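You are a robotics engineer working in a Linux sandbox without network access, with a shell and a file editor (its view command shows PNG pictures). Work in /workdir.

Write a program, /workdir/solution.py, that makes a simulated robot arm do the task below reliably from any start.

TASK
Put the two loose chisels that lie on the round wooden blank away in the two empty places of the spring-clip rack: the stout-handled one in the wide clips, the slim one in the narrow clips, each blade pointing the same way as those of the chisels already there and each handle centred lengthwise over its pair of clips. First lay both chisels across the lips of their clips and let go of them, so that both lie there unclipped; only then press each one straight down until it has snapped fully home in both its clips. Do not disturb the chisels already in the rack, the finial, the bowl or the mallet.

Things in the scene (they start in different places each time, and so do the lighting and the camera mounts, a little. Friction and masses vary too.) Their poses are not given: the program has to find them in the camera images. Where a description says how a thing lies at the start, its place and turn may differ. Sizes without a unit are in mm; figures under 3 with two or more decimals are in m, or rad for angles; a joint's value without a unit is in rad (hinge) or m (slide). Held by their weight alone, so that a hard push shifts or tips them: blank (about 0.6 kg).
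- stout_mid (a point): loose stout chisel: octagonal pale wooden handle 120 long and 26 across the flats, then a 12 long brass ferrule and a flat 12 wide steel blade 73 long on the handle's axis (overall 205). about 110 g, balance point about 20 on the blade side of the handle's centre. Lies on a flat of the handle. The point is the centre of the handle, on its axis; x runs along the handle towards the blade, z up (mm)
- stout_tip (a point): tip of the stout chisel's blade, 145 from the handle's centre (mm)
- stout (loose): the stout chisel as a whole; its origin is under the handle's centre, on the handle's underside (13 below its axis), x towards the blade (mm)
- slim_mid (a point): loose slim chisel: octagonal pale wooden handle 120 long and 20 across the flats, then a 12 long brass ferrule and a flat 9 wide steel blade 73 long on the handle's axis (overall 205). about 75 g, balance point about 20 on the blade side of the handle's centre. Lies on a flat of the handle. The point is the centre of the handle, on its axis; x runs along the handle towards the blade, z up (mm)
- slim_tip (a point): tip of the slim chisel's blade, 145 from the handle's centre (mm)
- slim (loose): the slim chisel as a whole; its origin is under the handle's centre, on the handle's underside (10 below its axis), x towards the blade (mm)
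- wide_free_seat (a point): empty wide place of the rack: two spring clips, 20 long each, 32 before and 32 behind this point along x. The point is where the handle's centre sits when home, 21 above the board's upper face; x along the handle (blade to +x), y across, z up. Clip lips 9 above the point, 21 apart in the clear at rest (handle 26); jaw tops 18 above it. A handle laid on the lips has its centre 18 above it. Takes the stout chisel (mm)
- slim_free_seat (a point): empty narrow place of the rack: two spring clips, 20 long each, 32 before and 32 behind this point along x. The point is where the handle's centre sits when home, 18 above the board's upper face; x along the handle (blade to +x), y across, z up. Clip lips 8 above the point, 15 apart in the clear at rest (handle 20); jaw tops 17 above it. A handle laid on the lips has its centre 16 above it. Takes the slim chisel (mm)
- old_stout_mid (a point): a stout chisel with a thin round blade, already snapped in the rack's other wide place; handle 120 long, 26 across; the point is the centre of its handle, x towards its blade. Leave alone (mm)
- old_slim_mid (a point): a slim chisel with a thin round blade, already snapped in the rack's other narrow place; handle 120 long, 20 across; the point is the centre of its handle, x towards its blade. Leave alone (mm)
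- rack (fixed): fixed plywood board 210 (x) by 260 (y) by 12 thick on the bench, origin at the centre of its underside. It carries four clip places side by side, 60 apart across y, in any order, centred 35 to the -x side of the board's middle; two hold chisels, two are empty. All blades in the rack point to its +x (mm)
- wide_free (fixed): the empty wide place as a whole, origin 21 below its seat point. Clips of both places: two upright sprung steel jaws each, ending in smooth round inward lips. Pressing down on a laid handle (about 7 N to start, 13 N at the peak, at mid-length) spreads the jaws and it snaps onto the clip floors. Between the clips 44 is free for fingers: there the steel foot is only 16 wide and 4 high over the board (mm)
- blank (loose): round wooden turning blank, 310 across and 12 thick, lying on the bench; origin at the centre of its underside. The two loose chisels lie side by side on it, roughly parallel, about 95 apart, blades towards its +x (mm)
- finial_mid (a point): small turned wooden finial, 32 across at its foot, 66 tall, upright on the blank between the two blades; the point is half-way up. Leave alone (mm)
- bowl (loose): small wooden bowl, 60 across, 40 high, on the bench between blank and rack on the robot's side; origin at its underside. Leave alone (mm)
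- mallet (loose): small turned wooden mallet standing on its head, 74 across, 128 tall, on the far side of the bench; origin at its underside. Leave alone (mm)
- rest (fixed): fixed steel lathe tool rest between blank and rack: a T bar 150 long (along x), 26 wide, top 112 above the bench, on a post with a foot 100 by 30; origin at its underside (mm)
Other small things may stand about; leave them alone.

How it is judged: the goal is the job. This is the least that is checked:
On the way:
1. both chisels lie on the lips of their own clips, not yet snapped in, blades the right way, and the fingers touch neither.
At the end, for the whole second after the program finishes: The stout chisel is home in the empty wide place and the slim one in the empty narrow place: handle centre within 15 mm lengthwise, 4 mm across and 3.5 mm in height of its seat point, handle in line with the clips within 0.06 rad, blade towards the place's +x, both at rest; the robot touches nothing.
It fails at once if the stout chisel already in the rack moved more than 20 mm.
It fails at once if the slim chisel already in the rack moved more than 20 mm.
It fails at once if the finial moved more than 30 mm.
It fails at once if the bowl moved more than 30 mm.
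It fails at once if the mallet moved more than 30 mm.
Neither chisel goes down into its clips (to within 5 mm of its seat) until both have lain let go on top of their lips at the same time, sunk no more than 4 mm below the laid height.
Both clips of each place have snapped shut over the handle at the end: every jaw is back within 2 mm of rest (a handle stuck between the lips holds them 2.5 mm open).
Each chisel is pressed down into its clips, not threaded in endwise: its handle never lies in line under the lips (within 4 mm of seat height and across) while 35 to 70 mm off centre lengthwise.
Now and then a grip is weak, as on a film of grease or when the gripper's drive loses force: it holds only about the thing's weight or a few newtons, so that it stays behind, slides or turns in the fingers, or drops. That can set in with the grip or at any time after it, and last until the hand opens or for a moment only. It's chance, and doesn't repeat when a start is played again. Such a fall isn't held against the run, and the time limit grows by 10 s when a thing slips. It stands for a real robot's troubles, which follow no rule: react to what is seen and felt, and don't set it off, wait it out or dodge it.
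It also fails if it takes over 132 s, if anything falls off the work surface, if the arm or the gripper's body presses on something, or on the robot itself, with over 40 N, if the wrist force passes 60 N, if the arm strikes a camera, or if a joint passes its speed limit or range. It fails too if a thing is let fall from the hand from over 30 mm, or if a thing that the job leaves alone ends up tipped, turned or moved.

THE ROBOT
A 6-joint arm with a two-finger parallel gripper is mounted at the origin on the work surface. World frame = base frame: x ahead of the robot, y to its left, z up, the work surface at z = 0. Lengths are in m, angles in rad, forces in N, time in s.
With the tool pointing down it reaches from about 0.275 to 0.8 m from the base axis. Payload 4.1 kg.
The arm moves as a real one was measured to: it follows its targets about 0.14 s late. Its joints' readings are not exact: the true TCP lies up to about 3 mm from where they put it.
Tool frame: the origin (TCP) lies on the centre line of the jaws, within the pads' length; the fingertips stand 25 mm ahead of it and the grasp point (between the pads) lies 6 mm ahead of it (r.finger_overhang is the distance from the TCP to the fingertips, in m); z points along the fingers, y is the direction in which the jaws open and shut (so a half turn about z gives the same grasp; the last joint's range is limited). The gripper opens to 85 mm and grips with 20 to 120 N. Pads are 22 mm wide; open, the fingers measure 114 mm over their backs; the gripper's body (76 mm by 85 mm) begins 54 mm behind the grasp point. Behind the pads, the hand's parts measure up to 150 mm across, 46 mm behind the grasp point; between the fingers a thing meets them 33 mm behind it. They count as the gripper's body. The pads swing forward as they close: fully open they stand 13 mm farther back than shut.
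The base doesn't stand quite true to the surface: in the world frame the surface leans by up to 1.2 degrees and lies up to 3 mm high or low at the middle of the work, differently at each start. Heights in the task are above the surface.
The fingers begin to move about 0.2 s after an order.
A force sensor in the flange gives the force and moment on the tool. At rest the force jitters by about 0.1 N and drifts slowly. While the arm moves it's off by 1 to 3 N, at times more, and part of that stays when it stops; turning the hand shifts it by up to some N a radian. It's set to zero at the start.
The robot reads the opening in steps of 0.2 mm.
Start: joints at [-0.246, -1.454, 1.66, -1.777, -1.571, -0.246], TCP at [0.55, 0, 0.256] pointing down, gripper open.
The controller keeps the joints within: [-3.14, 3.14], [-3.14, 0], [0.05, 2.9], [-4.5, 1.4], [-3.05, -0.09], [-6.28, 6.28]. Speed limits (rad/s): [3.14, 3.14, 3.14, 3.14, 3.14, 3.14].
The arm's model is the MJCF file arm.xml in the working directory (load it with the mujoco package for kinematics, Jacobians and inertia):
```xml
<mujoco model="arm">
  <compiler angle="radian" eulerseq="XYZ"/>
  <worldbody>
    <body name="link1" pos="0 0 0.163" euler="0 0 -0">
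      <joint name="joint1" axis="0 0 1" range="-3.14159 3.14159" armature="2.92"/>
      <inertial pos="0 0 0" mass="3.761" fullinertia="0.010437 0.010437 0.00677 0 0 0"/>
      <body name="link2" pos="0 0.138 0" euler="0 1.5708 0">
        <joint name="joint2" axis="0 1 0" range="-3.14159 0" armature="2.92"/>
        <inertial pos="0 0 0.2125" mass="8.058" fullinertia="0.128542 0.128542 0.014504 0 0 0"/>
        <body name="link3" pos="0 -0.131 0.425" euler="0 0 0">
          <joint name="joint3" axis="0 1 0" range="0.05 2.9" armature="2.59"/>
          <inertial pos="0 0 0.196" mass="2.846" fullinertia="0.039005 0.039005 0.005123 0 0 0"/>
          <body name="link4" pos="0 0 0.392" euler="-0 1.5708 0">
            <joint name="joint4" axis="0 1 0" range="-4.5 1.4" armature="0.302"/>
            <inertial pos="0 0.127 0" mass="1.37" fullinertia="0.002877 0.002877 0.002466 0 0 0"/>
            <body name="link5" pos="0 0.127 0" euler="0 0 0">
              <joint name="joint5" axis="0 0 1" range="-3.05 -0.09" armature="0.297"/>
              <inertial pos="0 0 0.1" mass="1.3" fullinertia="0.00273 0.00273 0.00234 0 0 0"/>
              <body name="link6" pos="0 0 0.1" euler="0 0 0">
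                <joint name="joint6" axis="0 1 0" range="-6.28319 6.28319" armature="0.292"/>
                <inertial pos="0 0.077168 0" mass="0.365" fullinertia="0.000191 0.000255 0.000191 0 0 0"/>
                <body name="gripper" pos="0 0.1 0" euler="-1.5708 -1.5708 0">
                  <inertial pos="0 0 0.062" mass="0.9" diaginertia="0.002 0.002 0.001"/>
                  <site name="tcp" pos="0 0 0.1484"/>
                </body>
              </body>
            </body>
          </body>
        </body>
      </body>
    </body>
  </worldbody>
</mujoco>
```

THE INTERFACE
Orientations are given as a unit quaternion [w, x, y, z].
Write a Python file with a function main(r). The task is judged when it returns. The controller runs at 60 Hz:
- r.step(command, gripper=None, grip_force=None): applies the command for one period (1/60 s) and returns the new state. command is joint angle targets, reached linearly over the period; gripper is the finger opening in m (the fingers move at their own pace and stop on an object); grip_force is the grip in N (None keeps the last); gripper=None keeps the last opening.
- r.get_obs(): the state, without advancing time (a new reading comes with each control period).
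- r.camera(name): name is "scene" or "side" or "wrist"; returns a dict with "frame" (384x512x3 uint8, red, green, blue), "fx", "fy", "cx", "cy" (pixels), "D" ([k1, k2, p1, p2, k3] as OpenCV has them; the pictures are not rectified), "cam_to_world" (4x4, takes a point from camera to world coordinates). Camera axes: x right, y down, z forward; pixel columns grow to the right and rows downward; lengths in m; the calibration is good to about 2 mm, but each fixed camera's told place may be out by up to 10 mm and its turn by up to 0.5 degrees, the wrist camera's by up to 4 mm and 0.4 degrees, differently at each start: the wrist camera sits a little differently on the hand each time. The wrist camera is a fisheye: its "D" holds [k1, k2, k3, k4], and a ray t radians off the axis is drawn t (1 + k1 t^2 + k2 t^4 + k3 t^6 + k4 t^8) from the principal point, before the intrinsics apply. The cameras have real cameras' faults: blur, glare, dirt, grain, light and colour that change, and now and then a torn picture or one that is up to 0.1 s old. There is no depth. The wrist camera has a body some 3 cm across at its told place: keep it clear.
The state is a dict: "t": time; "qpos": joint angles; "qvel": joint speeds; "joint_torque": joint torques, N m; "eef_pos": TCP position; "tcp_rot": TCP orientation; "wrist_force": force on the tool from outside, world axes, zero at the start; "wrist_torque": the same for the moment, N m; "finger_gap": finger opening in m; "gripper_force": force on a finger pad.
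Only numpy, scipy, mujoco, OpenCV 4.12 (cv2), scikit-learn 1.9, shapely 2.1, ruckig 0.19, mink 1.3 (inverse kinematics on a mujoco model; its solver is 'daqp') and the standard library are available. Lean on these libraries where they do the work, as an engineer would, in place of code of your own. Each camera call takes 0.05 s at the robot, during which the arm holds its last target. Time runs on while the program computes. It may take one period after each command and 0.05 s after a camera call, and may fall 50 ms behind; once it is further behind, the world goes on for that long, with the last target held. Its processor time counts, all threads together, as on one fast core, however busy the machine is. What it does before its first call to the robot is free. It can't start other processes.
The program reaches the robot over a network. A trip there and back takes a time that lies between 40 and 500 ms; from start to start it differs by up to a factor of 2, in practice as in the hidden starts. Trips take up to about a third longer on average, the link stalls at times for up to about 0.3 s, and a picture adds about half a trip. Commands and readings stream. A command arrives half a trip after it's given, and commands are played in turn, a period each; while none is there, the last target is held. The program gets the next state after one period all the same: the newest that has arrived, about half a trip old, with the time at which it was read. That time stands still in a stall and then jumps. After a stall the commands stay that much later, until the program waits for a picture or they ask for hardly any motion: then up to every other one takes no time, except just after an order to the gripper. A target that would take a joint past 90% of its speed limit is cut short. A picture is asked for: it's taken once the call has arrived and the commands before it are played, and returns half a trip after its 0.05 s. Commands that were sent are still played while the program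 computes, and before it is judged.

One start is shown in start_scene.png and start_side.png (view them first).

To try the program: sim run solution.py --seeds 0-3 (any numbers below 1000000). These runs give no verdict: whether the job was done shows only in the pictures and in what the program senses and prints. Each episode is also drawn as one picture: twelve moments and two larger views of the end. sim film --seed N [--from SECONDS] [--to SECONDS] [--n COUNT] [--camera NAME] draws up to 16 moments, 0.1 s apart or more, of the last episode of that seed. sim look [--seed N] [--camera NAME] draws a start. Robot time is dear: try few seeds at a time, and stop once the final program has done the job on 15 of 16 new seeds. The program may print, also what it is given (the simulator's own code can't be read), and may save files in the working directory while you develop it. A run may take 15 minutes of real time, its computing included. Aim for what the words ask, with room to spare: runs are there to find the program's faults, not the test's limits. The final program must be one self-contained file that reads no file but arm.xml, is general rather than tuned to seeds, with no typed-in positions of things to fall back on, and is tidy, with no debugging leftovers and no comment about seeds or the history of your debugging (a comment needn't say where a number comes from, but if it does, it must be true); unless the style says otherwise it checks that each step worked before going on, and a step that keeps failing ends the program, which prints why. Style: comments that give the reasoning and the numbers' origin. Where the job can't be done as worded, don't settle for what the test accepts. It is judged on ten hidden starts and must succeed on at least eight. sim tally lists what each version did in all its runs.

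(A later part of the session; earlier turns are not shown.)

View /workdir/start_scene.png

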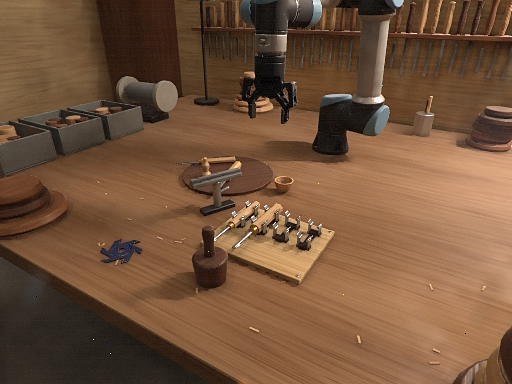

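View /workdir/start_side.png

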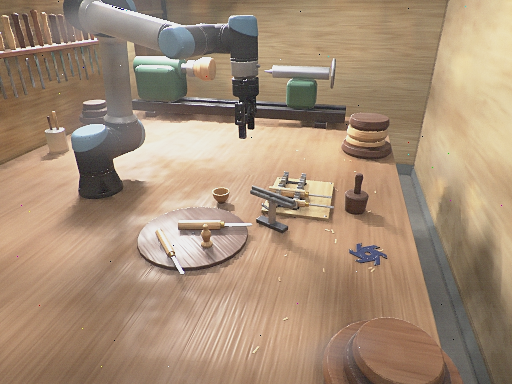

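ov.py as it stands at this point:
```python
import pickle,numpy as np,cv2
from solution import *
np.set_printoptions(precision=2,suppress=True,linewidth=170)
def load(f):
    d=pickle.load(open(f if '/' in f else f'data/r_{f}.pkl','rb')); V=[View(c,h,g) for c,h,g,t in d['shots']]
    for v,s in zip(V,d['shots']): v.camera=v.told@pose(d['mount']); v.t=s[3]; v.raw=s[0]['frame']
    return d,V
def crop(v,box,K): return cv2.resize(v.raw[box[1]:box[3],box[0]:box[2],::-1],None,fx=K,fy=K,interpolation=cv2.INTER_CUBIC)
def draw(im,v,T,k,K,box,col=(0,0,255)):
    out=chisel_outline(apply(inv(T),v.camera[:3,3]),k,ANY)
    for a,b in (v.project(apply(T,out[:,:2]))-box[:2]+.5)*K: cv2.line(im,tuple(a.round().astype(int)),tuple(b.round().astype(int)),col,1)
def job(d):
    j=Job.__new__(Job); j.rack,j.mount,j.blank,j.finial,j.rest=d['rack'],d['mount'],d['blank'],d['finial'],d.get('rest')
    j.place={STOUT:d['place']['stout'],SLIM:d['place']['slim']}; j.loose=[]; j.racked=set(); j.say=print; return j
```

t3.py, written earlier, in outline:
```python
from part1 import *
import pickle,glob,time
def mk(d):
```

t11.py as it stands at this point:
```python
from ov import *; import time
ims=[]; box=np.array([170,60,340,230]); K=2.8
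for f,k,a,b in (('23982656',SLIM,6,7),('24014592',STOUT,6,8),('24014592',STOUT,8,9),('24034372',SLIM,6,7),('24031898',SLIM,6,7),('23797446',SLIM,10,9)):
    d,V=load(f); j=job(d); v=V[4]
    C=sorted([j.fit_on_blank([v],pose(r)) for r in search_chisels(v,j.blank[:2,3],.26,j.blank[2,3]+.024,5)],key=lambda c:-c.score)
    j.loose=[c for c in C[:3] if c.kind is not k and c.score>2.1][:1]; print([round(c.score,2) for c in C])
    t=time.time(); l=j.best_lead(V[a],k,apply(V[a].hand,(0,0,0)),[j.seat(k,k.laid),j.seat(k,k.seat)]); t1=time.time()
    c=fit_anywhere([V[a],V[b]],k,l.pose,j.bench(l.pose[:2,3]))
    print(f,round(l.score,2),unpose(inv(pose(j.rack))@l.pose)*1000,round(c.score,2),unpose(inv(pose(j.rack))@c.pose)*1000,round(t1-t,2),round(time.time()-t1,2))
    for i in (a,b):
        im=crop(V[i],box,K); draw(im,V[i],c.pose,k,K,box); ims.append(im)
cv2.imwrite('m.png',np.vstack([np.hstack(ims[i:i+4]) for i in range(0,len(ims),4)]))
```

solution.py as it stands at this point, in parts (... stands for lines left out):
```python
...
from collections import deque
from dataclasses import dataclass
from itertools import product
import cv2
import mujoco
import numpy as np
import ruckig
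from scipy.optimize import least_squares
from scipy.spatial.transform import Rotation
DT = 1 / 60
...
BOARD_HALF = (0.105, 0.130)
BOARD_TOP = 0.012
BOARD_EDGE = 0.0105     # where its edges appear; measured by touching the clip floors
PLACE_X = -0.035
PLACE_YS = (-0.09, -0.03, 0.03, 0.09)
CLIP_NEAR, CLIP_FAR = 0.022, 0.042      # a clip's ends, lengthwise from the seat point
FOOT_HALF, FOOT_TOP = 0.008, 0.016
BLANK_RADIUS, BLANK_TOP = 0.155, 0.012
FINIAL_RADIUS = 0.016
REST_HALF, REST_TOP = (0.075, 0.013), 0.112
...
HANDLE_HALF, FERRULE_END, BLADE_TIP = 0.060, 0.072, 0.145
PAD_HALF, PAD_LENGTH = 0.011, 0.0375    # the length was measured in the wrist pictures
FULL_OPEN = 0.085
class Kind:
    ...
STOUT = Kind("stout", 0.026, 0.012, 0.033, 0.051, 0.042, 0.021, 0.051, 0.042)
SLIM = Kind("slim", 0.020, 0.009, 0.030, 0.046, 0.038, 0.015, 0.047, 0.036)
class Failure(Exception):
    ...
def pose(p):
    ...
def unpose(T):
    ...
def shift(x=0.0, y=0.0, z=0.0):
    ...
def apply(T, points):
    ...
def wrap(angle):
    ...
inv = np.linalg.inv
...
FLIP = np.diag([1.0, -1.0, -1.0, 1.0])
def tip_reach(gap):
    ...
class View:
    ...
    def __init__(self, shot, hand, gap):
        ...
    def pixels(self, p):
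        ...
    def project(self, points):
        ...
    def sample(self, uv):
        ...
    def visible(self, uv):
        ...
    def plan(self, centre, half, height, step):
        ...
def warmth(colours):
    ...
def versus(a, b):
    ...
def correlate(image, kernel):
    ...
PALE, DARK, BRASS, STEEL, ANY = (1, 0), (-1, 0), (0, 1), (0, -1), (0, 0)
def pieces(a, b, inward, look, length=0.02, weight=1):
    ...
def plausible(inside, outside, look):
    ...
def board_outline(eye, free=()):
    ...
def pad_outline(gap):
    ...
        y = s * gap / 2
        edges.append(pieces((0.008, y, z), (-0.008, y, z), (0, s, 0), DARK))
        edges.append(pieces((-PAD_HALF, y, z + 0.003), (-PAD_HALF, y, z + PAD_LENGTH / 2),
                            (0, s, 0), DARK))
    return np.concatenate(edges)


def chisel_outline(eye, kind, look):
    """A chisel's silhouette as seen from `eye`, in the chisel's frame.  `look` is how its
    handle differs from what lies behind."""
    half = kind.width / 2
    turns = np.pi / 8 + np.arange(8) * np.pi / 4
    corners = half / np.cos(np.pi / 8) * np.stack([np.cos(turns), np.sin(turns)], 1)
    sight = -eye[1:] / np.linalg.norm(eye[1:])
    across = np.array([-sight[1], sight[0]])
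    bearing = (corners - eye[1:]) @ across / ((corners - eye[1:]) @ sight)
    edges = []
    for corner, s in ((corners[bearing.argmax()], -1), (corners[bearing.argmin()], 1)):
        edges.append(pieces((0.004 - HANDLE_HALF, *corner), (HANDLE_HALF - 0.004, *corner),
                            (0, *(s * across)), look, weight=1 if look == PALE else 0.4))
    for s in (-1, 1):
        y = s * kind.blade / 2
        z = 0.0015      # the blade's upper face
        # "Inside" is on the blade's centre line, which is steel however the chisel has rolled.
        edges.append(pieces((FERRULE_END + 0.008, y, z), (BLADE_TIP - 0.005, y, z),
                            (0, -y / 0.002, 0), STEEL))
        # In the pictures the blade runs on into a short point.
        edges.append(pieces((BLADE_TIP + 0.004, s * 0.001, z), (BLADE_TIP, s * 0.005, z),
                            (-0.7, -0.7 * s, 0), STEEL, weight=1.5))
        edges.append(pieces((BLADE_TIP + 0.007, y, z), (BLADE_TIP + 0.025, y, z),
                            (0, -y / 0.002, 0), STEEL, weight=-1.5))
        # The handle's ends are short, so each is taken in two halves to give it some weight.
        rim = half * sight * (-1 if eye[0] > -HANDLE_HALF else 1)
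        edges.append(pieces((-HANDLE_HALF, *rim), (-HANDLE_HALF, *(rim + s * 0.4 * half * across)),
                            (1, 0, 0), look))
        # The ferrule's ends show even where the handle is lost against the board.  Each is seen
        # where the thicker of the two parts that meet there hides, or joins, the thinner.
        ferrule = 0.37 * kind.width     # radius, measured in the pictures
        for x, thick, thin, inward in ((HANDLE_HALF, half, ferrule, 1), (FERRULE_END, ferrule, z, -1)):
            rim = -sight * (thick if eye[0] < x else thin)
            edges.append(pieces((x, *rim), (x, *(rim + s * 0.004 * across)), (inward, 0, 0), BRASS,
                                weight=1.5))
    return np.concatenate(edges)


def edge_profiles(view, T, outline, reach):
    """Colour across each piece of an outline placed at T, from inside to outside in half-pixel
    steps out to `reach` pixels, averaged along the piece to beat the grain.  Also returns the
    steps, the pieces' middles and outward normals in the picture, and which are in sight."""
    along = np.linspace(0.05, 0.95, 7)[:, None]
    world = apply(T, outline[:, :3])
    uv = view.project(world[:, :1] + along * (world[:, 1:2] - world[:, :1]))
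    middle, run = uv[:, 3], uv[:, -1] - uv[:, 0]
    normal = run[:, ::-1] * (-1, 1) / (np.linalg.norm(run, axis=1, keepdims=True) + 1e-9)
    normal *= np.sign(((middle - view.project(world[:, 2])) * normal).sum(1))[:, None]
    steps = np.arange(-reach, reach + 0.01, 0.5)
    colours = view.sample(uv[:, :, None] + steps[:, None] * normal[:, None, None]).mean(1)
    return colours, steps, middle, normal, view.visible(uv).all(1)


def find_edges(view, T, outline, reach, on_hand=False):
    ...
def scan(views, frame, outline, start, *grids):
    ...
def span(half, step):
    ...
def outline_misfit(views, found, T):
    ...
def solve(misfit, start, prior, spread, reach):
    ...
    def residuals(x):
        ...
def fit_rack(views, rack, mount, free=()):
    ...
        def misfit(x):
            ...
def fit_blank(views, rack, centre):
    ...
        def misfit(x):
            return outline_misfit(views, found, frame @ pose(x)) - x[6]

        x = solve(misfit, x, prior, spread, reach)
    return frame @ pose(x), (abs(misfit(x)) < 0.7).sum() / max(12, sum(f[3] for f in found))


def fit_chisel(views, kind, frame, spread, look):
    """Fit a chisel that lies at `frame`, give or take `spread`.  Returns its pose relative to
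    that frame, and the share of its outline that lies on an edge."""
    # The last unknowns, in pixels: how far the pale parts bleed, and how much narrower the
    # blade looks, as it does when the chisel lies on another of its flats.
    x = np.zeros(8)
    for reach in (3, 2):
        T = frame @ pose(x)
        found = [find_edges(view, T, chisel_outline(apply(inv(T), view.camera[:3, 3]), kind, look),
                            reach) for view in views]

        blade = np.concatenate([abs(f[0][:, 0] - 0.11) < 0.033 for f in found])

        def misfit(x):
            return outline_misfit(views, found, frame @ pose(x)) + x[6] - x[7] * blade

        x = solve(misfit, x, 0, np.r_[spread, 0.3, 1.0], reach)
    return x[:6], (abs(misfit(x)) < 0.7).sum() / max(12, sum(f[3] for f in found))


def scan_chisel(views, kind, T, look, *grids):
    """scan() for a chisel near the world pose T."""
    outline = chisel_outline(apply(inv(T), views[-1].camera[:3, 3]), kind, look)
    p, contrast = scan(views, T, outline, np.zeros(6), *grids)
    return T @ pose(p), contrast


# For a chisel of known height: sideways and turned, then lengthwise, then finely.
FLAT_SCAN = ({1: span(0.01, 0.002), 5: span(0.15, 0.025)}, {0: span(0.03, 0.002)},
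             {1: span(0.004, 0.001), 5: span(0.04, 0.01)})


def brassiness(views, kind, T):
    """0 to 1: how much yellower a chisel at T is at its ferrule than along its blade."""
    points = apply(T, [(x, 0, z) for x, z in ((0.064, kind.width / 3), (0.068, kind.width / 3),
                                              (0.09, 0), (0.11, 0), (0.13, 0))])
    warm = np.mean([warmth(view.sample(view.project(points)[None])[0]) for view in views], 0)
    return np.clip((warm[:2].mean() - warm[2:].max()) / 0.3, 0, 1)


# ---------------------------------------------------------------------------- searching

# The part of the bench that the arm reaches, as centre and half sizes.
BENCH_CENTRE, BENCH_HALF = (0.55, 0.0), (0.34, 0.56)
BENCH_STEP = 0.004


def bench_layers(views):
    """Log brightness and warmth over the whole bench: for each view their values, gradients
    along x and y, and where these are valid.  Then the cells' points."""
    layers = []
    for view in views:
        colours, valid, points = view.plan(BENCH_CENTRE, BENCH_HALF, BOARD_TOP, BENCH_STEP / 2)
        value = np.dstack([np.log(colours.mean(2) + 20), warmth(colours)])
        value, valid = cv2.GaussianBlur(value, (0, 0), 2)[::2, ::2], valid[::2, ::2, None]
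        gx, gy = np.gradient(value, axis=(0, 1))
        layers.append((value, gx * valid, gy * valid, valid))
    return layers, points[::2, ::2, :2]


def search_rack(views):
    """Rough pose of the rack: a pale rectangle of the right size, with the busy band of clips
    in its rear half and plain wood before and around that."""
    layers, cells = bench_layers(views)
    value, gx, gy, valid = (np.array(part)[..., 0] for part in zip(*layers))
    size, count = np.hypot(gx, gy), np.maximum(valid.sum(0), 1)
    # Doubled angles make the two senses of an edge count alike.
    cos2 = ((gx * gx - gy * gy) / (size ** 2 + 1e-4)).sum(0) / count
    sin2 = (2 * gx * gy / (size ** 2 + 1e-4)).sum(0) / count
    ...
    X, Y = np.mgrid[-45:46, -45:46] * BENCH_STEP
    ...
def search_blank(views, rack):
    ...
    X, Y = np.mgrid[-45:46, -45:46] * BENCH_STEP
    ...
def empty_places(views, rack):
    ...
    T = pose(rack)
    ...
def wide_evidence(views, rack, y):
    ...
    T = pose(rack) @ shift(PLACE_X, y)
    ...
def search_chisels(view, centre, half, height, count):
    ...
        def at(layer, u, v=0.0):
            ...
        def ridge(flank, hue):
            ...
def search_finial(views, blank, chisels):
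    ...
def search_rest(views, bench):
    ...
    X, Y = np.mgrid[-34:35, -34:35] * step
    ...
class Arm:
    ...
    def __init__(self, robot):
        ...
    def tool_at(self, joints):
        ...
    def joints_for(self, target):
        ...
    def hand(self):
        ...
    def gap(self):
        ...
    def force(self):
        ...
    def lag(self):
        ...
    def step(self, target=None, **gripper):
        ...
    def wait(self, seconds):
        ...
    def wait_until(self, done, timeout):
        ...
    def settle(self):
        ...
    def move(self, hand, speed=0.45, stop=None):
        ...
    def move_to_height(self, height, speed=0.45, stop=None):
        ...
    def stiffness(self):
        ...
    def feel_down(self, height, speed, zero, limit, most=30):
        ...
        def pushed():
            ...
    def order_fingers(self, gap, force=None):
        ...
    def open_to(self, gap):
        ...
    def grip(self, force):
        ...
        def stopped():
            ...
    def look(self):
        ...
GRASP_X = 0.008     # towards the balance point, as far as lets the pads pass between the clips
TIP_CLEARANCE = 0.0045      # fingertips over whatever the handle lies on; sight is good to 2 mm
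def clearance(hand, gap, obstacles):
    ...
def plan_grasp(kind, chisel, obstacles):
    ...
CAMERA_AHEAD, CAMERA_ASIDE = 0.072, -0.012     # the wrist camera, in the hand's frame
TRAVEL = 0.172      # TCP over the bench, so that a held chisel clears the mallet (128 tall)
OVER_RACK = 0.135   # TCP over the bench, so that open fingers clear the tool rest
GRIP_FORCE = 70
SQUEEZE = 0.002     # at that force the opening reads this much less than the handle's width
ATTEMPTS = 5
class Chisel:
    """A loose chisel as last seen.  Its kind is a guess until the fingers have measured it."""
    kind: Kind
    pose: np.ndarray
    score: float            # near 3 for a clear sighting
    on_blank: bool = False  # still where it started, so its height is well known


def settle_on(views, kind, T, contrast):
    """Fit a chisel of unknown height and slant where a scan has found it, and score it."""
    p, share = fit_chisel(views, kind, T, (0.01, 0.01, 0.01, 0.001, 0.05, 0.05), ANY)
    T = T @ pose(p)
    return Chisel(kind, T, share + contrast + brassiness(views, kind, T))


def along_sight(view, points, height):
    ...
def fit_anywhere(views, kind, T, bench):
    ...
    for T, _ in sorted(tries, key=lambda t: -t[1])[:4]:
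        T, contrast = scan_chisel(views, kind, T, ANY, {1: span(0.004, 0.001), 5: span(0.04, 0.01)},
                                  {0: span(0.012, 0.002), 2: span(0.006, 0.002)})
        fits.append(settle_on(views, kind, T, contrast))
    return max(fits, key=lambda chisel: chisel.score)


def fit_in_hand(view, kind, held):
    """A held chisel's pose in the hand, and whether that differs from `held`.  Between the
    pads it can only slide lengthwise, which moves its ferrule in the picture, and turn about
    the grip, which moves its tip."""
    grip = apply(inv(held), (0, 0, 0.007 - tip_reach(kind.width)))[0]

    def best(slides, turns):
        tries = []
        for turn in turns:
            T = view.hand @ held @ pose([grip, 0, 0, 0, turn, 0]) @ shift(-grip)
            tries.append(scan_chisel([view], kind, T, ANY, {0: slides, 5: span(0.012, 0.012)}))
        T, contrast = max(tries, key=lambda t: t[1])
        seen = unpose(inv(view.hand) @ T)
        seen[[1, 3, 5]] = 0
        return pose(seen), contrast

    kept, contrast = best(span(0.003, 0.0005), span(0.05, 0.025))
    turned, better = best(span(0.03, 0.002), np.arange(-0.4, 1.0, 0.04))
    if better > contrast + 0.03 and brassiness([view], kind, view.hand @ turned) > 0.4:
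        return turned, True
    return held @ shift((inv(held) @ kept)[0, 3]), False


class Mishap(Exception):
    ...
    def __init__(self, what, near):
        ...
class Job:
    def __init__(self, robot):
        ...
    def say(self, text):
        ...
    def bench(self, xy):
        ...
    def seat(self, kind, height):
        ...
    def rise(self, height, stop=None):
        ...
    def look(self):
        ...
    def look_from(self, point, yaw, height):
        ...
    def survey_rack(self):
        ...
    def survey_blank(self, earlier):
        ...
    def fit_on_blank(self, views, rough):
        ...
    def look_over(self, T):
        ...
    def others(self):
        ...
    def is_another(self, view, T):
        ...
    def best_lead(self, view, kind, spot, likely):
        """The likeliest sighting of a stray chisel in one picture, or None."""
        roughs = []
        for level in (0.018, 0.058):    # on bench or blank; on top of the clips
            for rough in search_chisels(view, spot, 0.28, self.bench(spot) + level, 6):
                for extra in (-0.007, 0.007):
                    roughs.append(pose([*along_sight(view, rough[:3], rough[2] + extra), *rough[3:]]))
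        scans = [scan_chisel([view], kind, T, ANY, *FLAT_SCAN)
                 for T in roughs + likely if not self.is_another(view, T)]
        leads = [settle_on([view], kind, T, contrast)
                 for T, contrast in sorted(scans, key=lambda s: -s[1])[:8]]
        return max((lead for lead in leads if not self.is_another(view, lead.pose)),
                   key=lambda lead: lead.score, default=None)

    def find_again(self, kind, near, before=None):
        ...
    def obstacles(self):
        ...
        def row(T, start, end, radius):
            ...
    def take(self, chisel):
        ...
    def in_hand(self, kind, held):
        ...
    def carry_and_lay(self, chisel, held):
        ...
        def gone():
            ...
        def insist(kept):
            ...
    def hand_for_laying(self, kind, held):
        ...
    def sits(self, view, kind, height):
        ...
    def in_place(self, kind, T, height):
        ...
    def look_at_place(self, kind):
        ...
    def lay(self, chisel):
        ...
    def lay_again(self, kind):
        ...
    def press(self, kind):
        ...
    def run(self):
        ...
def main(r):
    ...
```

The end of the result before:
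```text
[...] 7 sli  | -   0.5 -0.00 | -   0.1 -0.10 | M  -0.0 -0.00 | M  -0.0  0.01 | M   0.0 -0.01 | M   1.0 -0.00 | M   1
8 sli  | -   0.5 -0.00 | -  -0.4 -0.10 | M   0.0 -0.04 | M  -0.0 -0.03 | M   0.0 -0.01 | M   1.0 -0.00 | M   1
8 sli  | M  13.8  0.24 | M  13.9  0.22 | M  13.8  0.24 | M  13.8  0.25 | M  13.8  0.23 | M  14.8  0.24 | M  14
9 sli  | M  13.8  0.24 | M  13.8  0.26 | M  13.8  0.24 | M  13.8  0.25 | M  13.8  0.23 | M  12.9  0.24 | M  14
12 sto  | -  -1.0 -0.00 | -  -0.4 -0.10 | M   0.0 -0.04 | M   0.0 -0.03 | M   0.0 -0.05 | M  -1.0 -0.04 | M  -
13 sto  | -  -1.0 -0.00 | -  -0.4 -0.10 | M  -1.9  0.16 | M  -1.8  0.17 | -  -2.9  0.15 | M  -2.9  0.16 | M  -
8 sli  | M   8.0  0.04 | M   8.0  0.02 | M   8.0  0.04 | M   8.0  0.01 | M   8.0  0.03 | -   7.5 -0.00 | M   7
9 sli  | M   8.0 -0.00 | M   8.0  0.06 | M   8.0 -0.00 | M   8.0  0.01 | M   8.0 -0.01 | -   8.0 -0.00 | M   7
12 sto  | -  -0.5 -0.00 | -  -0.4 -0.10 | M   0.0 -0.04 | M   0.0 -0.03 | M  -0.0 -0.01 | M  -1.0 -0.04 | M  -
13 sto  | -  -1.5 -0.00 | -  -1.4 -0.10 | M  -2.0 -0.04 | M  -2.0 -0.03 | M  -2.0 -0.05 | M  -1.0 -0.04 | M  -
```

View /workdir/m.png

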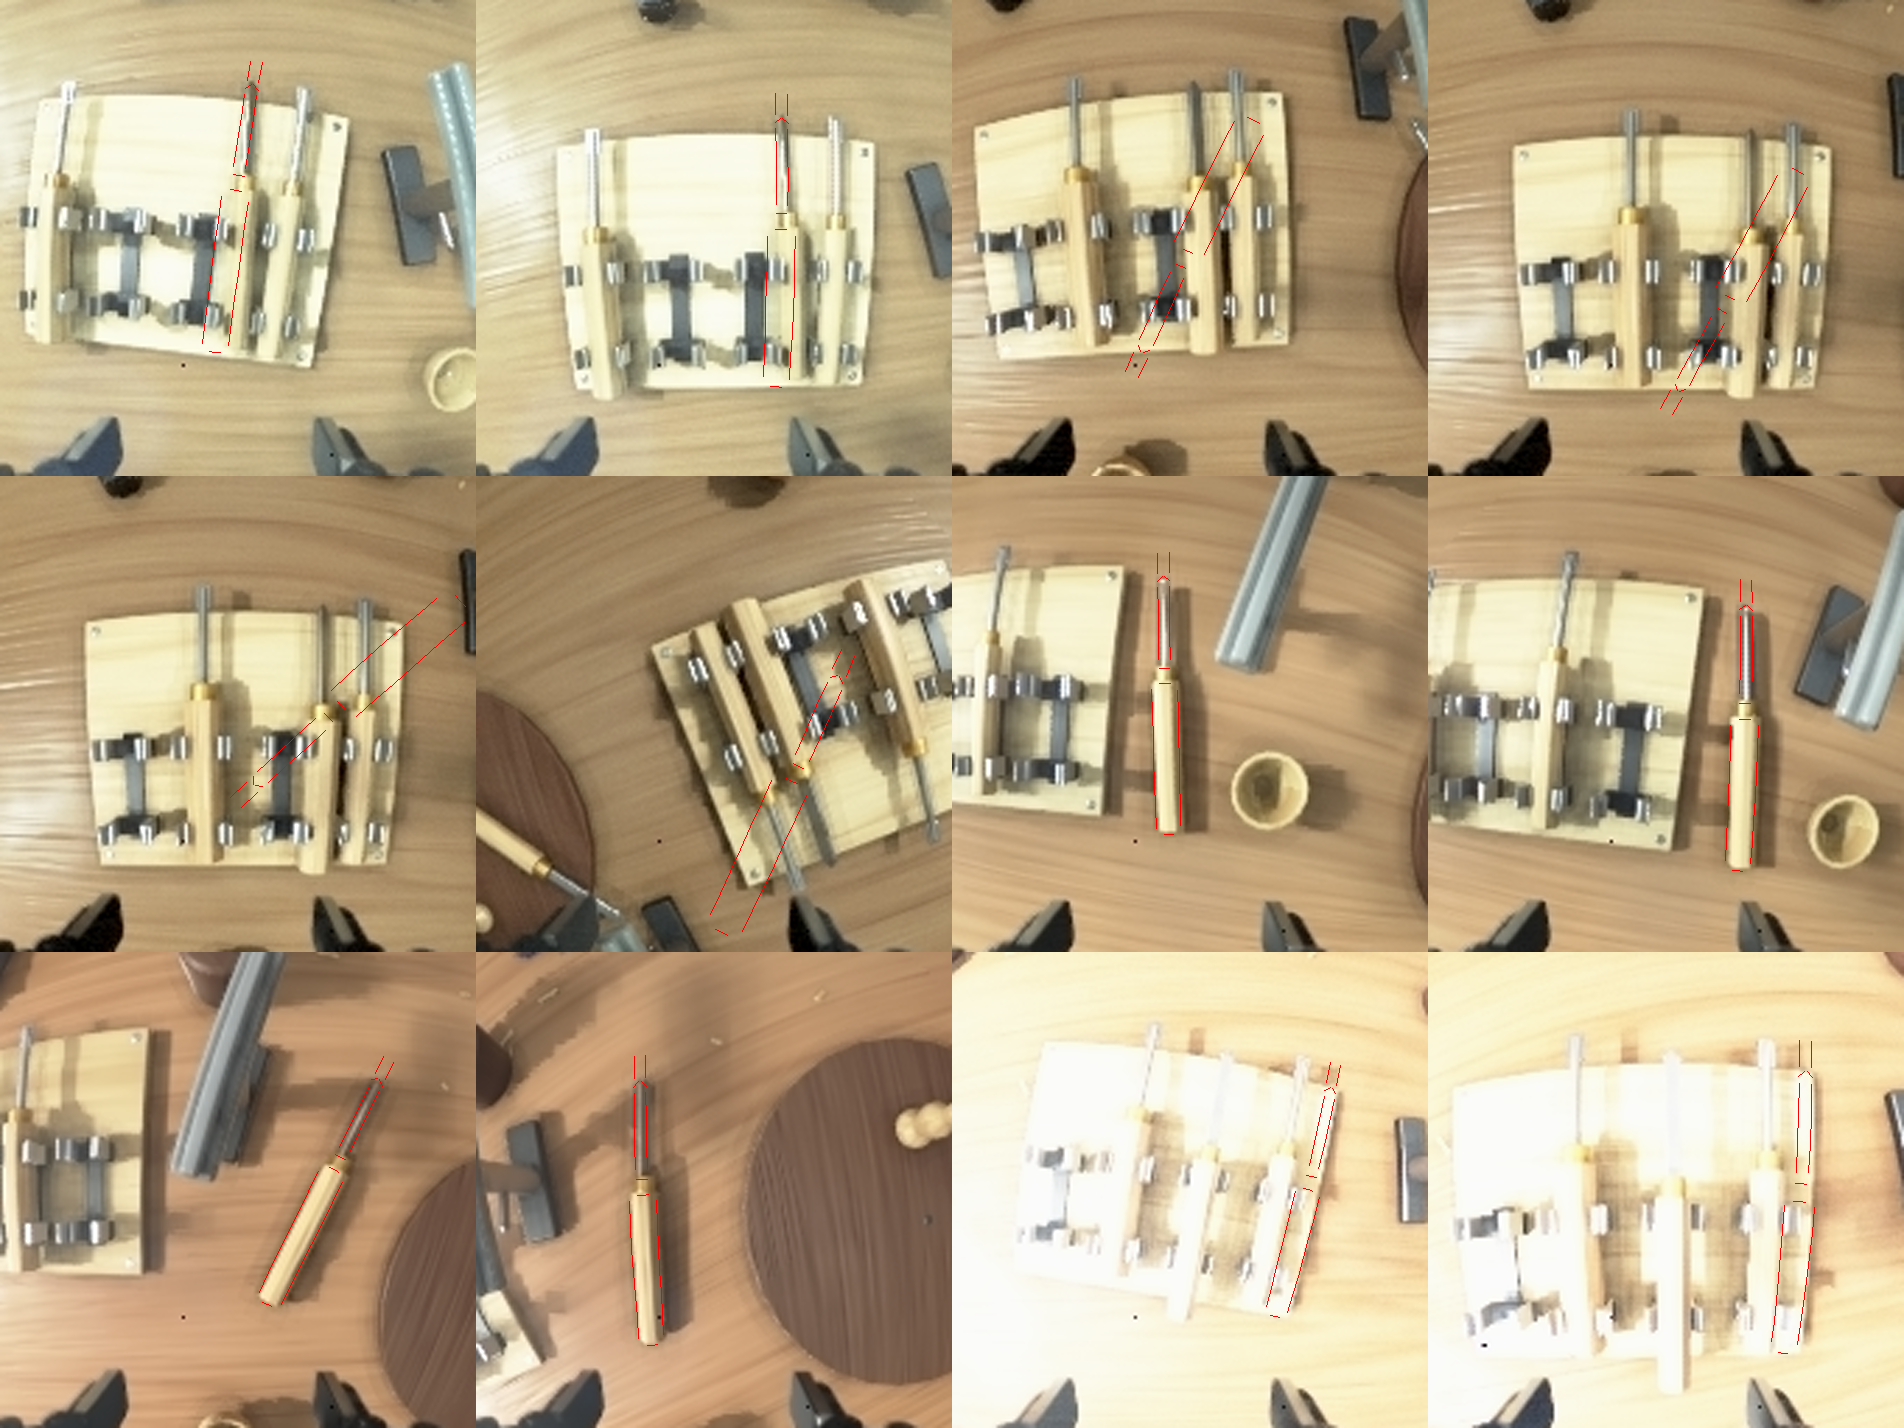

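```bash
cd /workdir; python - <<'E'
from ov import *
from t3 import mk
import glob
ims=[]
L=[(load(f)[1][i]) for f,i in (('23982656',6),('24014592',6),('24014592',9),('24034372',6),('24031898',6),('23797446',10),('23797446',9),('23689210',4))]
for f in sorted(glob.glob('data/c1*'))[3:]:
    D,_=pickle.load(open(f,'rb')); L+=[mk(D[1]),mk(D[4])]
for v in L:
    w=warmth(v.image)[60:230,170:340]; ims.append(cv2.resize(cv2.applyColorMap(((w+.2)*170).clip(0,255).astype('u1'),cv2.COLORMAP_TURBO),None,fx=2.8,fy=2.8))
cv2.imwrite('m.png',np.vstack([np.hstack(ims[i:i+4]) for i in range(0,len(ims),4)]))
E
```

View /workdir/m.png

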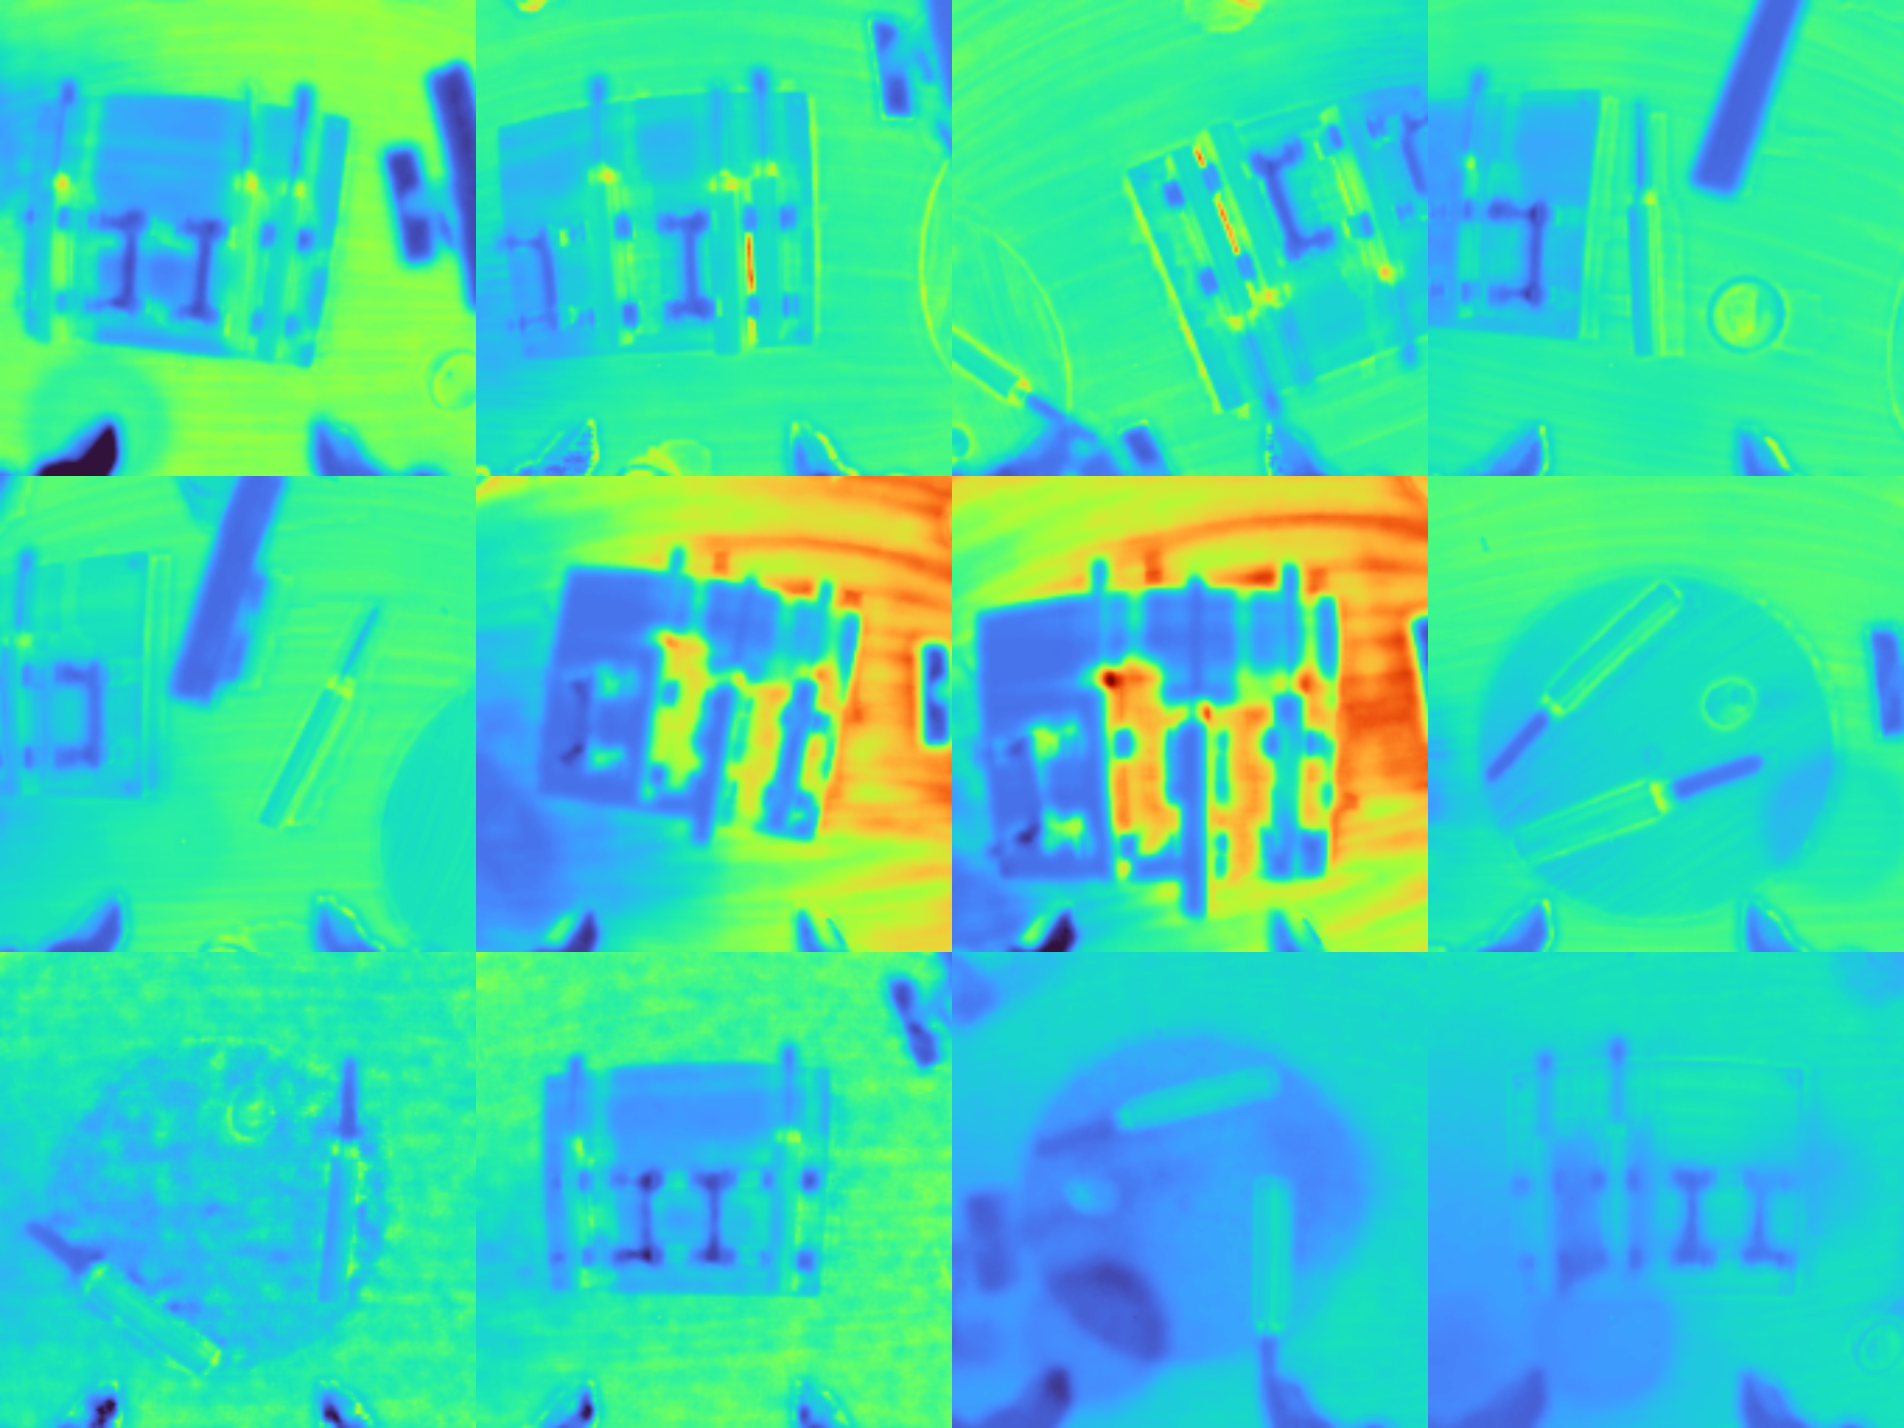

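```bash
cd /workdir; python - <<'E'
s=open('part1.py').read()
a=s.index('def chisel_outline('); b=s.index('def edge_profiles')
s=s[:a]+'''# How a chisel's handle and blade stand out: on the dark blank; held or in the rack; after a
# fall, when it may have rolled so that its blade mirrors the wood.
ON_BLANK, UPRIGHT, STRAY = (PALE, STEEL), (ANY, STEEL), (ANY, ANY)


def chisel_outline(eye, kind, looks):
    """A chisel's silhouette as seen from `eye`, in the chisel's frame."""
    wood, steel = looks
    half, ferrule, face = kind.width / 2, 0.37 * kind.width, 0.0015     # the last two measured
    turns = np.pi / 8 + np.arange(8) * np.pi / 4
    corners = half / np.cos(np.pi / 8) * np.stack([np.cos(turns), np.sin(turns)], 1)
    sight = -eye[1:] / np.linalg.norm(eye[1:])
    across = np.array([-sight[1], sight[0]])
    bearing = (corners - eye[1:]) @ across / ((corners - eye[1:]) @ sight)
    edges = []
    for s in (-1, 1):
        corner = corners[(s * bearing).argmax()]
        edges.append(pieces((0.004 - HANDLE_HALF, *corner), (HANDLE_HALF - 0.004, *corner),
                            (0, *(-s * across)), wood, weight=1 if wood == PALE else 0.4))
        # "Inside" is on the blade's centre line, which is steel however the chisel has rolled.
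        y = s * kind.blade / 2
        edges.append(pieces((FERRULE_END + 0.008, y, face), (BLADE_TIP - 0.005, y, face),
                            (0, -y / 0.002, 0), steel))
        # In the pictures the blade runs on into a short point, and there it must end.
        edges.append(pieces((BLADE_TIP + 0.004, s * 0.001, face), (BLADE_TIP, s * 0.005, face),
                            (-0.7, -0.7 * s, 0), steel, weight=1.5))
        edges.append(pieces((BLADE_TIP + 0.007, y, face), (BLADE_TIP + 0.025, y, face),
                            (0, -y / 0.002, 0), steel, weight=-1.5))
        rim = half * sight * (-1 if eye[0] > -HANDLE_HALF else 1)
        edges.append(pieces((-HANDLE_HALF, *rim), (-HANDLE_HALF, *(rim + s * 0.4 * half * across)),
                            (1, 0, 0), wood))
        # The ferrule's ends show even where the handle is lost against the board.  Each is seen
        # where the thicker of the two parts that meet there hides, or joins, the thinner.
        for x, thick, thin, inward in ((HANDLE_HALF, half, ferrule, 1),
                                       (FERRULE_END, ferrule, face, -1)):
            rim = -sight * (thick if eye[0] < x else thin)
            edges.append(pieces((x, *rim), (x, *(rim + s * 0.004 * across)), (inward, 0, 0),
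                                BRASS, weight=1.5))
    return np.concatenate(edges)


'''+s[b:]
s=s.replace("frame, spread, look):","frame, spread, looks):").replace("kind, look),\n","kind, looks),\n").replace("T, look, *grids","T, looks, *grids").replace("kind, look)\n","kind, looks)\n")
a=s.index('def brassiness('); b=s.index('# ---------------------------------------------------------------------------- searching')
s=s[:a]+'''def brassiness(views, kind, T):
    """0 to 1: how much yellower a chisel at T is at its ferrule than along its blade."""
    points = apply(T, [(x, 0, z) for x, z in ((0.064, kind.width / 3), (0.068, kind.width / 3),
                                              (0.09, 0), (0.11, 0), (0.13, 0))])
    warm = np.mean([warmth(view.sample(view.project(points)[None])[0]) for view in views], 0)
    return np.clip((warm[:2].mean() - warm[2:].max()) / 0.3, 0, 1)


def likeness(views, kind, T):
    """0 to 1: whether the views show all three parts of a chisel at T, on any background.  The
    handle is one plain colour, the ferrule is yellower than the parts before and behind it, and
    the blade stands out from what lies on both sides of it."""
    def line(start, end, count, y, z):
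        points = apply(T, np.linspace((start, y, z), (end, y, z), count))
        return np.log(np.array([v.sample(v.project(points)[None])[0] for v in views]) + 20)

    def yellow(logs):
        return (logs[..., :2].mean(-1) - logs[..., 2]).mean(1)

    handle = np.concatenate([line(-0.052, 0.052, 20, y, kind.width / 2) for y in (-0.004, 0.004)])
    plain = np.exp(-np.linalg.norm(np.diff(handle, axis=1), axis=-1).mean() / 0.08)
    ferrule = yellow(np.concatenate([line(0.064, 0.068, 2, y, kind.width / 3)
                                     for y in (-0.004, 0, 0.004)], 1))
    beside = np.maximum(yellow(line(0.04, 0.05, 3, 0, kind.width / 2)),
                        yellow(line(0.082, 0.092, 3, 0, 0)))
    brass = np.clip((ferrule - beside).mean() / 0.15, 0.1, 1)
    left, blade, right = (line(0.08, 0.14, 12, y, 0) for y in (0.011, 0, -0.011))
    ridge = np.minimum(np.linalg.norm(blade - left, axis=-1), np.linalg.norm(blade - right, axis=-1))
    return (plain * brass * np.mean(ridge / (ridge + 0.15))) ** (1 / 3)


'''+s[b:]
open('part1.py','w').write(s)
s=open('part3.py').read()
a=s.index('def settle_on'); b=s.index('def fit_in_hand')
s=s[:a]+s[a:b].replace("ANY","STRAY")+s[b:]
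s=s.replace("scan_chisel([view], kind, T, ANY, *FLAT_SCAN)","scan_chisel([view], kind, T, STRAY, *FLAT_SCAN)").replace(", ANY",", UPRIGHT").replace("PALE","ON_BLANK")
s=s.replace("    return Chisel(kind, T, share + contrast + brassiness(views, kind, T))\n\n\ndef along","    return Chisel(kind, T, share / 2 + contrast + 2 * likeness(views, kind, T))\n\n\ndef along")
s=s.replace('''        scans = [scan_chisel(''','''        # What falls on the rack mostly rolls into a place, or into a lane between two.
        roughs += [pose(self.rack) @ shift(PLACE_X, y, z)
                   for y in span(0.12, 0.03) for z in (kind.seat - 0.005, kind.laid + 0.005)]
        scans = [scan_chisel(''').replace("key=lambda s: -s[1])[:8]]","key=lambda s: -s[1])[:12]]")
open('part3.py','w').write(s)
E
cat part1.py part2.py part3.py > solution.py
sed -i 's/k,ANY)$/k,STRAY)/' ov.py; sed -i 's/,\[j.seat(k,k.laid),j.seat(k,k.seat)\])/,[])/; s/round(t1-t,2)/round(likeness([V[a],V[b]],k,c.pose),2),round(t1-t,2)/' t11.py; python t11.py
```

View /workdir/m.png

```text
[np.float64(2.77), np.float64(2.43), np.float64(1.2), np.float64(1.07), np.float64(1.07)]
23982656 2.32 [-31.15 -64.94  22.8    0.   -15.95  81.16] 1.99 [-31.37 -64.98  30.56   0.52 101.72  90.63] 0.47 0.84 0.21
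[np.float64(2.8), np.float64(2.48), np.float64(1.27), np.float64(1.17), np.float64(1.11)]
24014592 2.44 [-42.03 -66.23  23.73   0.     2.45  52.57] 2.65 [-41.43 -63.73  23.33 -12.23  26.06  32.17] 0.82 0.84 0.21
[np.float64(2.8), np.float64(2.48), np.float64(1.27), np.float64(1.17), np.float64(1.11)]
24014592 2.78 [-41.04 -63.22  26.63   0.01 -21.97  13.03] 2.69 [-42.07 -60.36  28.52 -12.81 -18.33  -8.8 ] 0.81 0.83 0.21
[np.float64(2.83), np.float64(2.71), np.float64(1.89), np.float64(1.67), np.float64(1.42)]
24034372 2.44 [ -50.32 -181.97    9.25   -6.96   14.29   89.24] 2.57 [ -52.19 -179.91   10.64   -7.01  -15.38  121.02] 0.76 0.87 0.21
[np.float64(2.71), np.float64(2.66), np.float64(1.24), np.float64(1.13), np.float64(1.1)]
24031898 2.71 [ -67.75 -259.95   11.9     4.09  -33.31 -392.94] 2.57 [ -67.29 -262.05   11.16    4.19   -9.36 -383.94] 0.78 0.82 0.21
[np.float64(2.77), np.float64(2.7), np.float64(1.76), np.float64(1.26), np.float64(0.87)]
23797446 1.76 [-60.35 -97.87  70.4  -12.35 -52.49 -23.92] 1.94 [ -47.92 -121.18    1.36   -8.19 -155.58   17.69] 0.47 0.81 0.21
```

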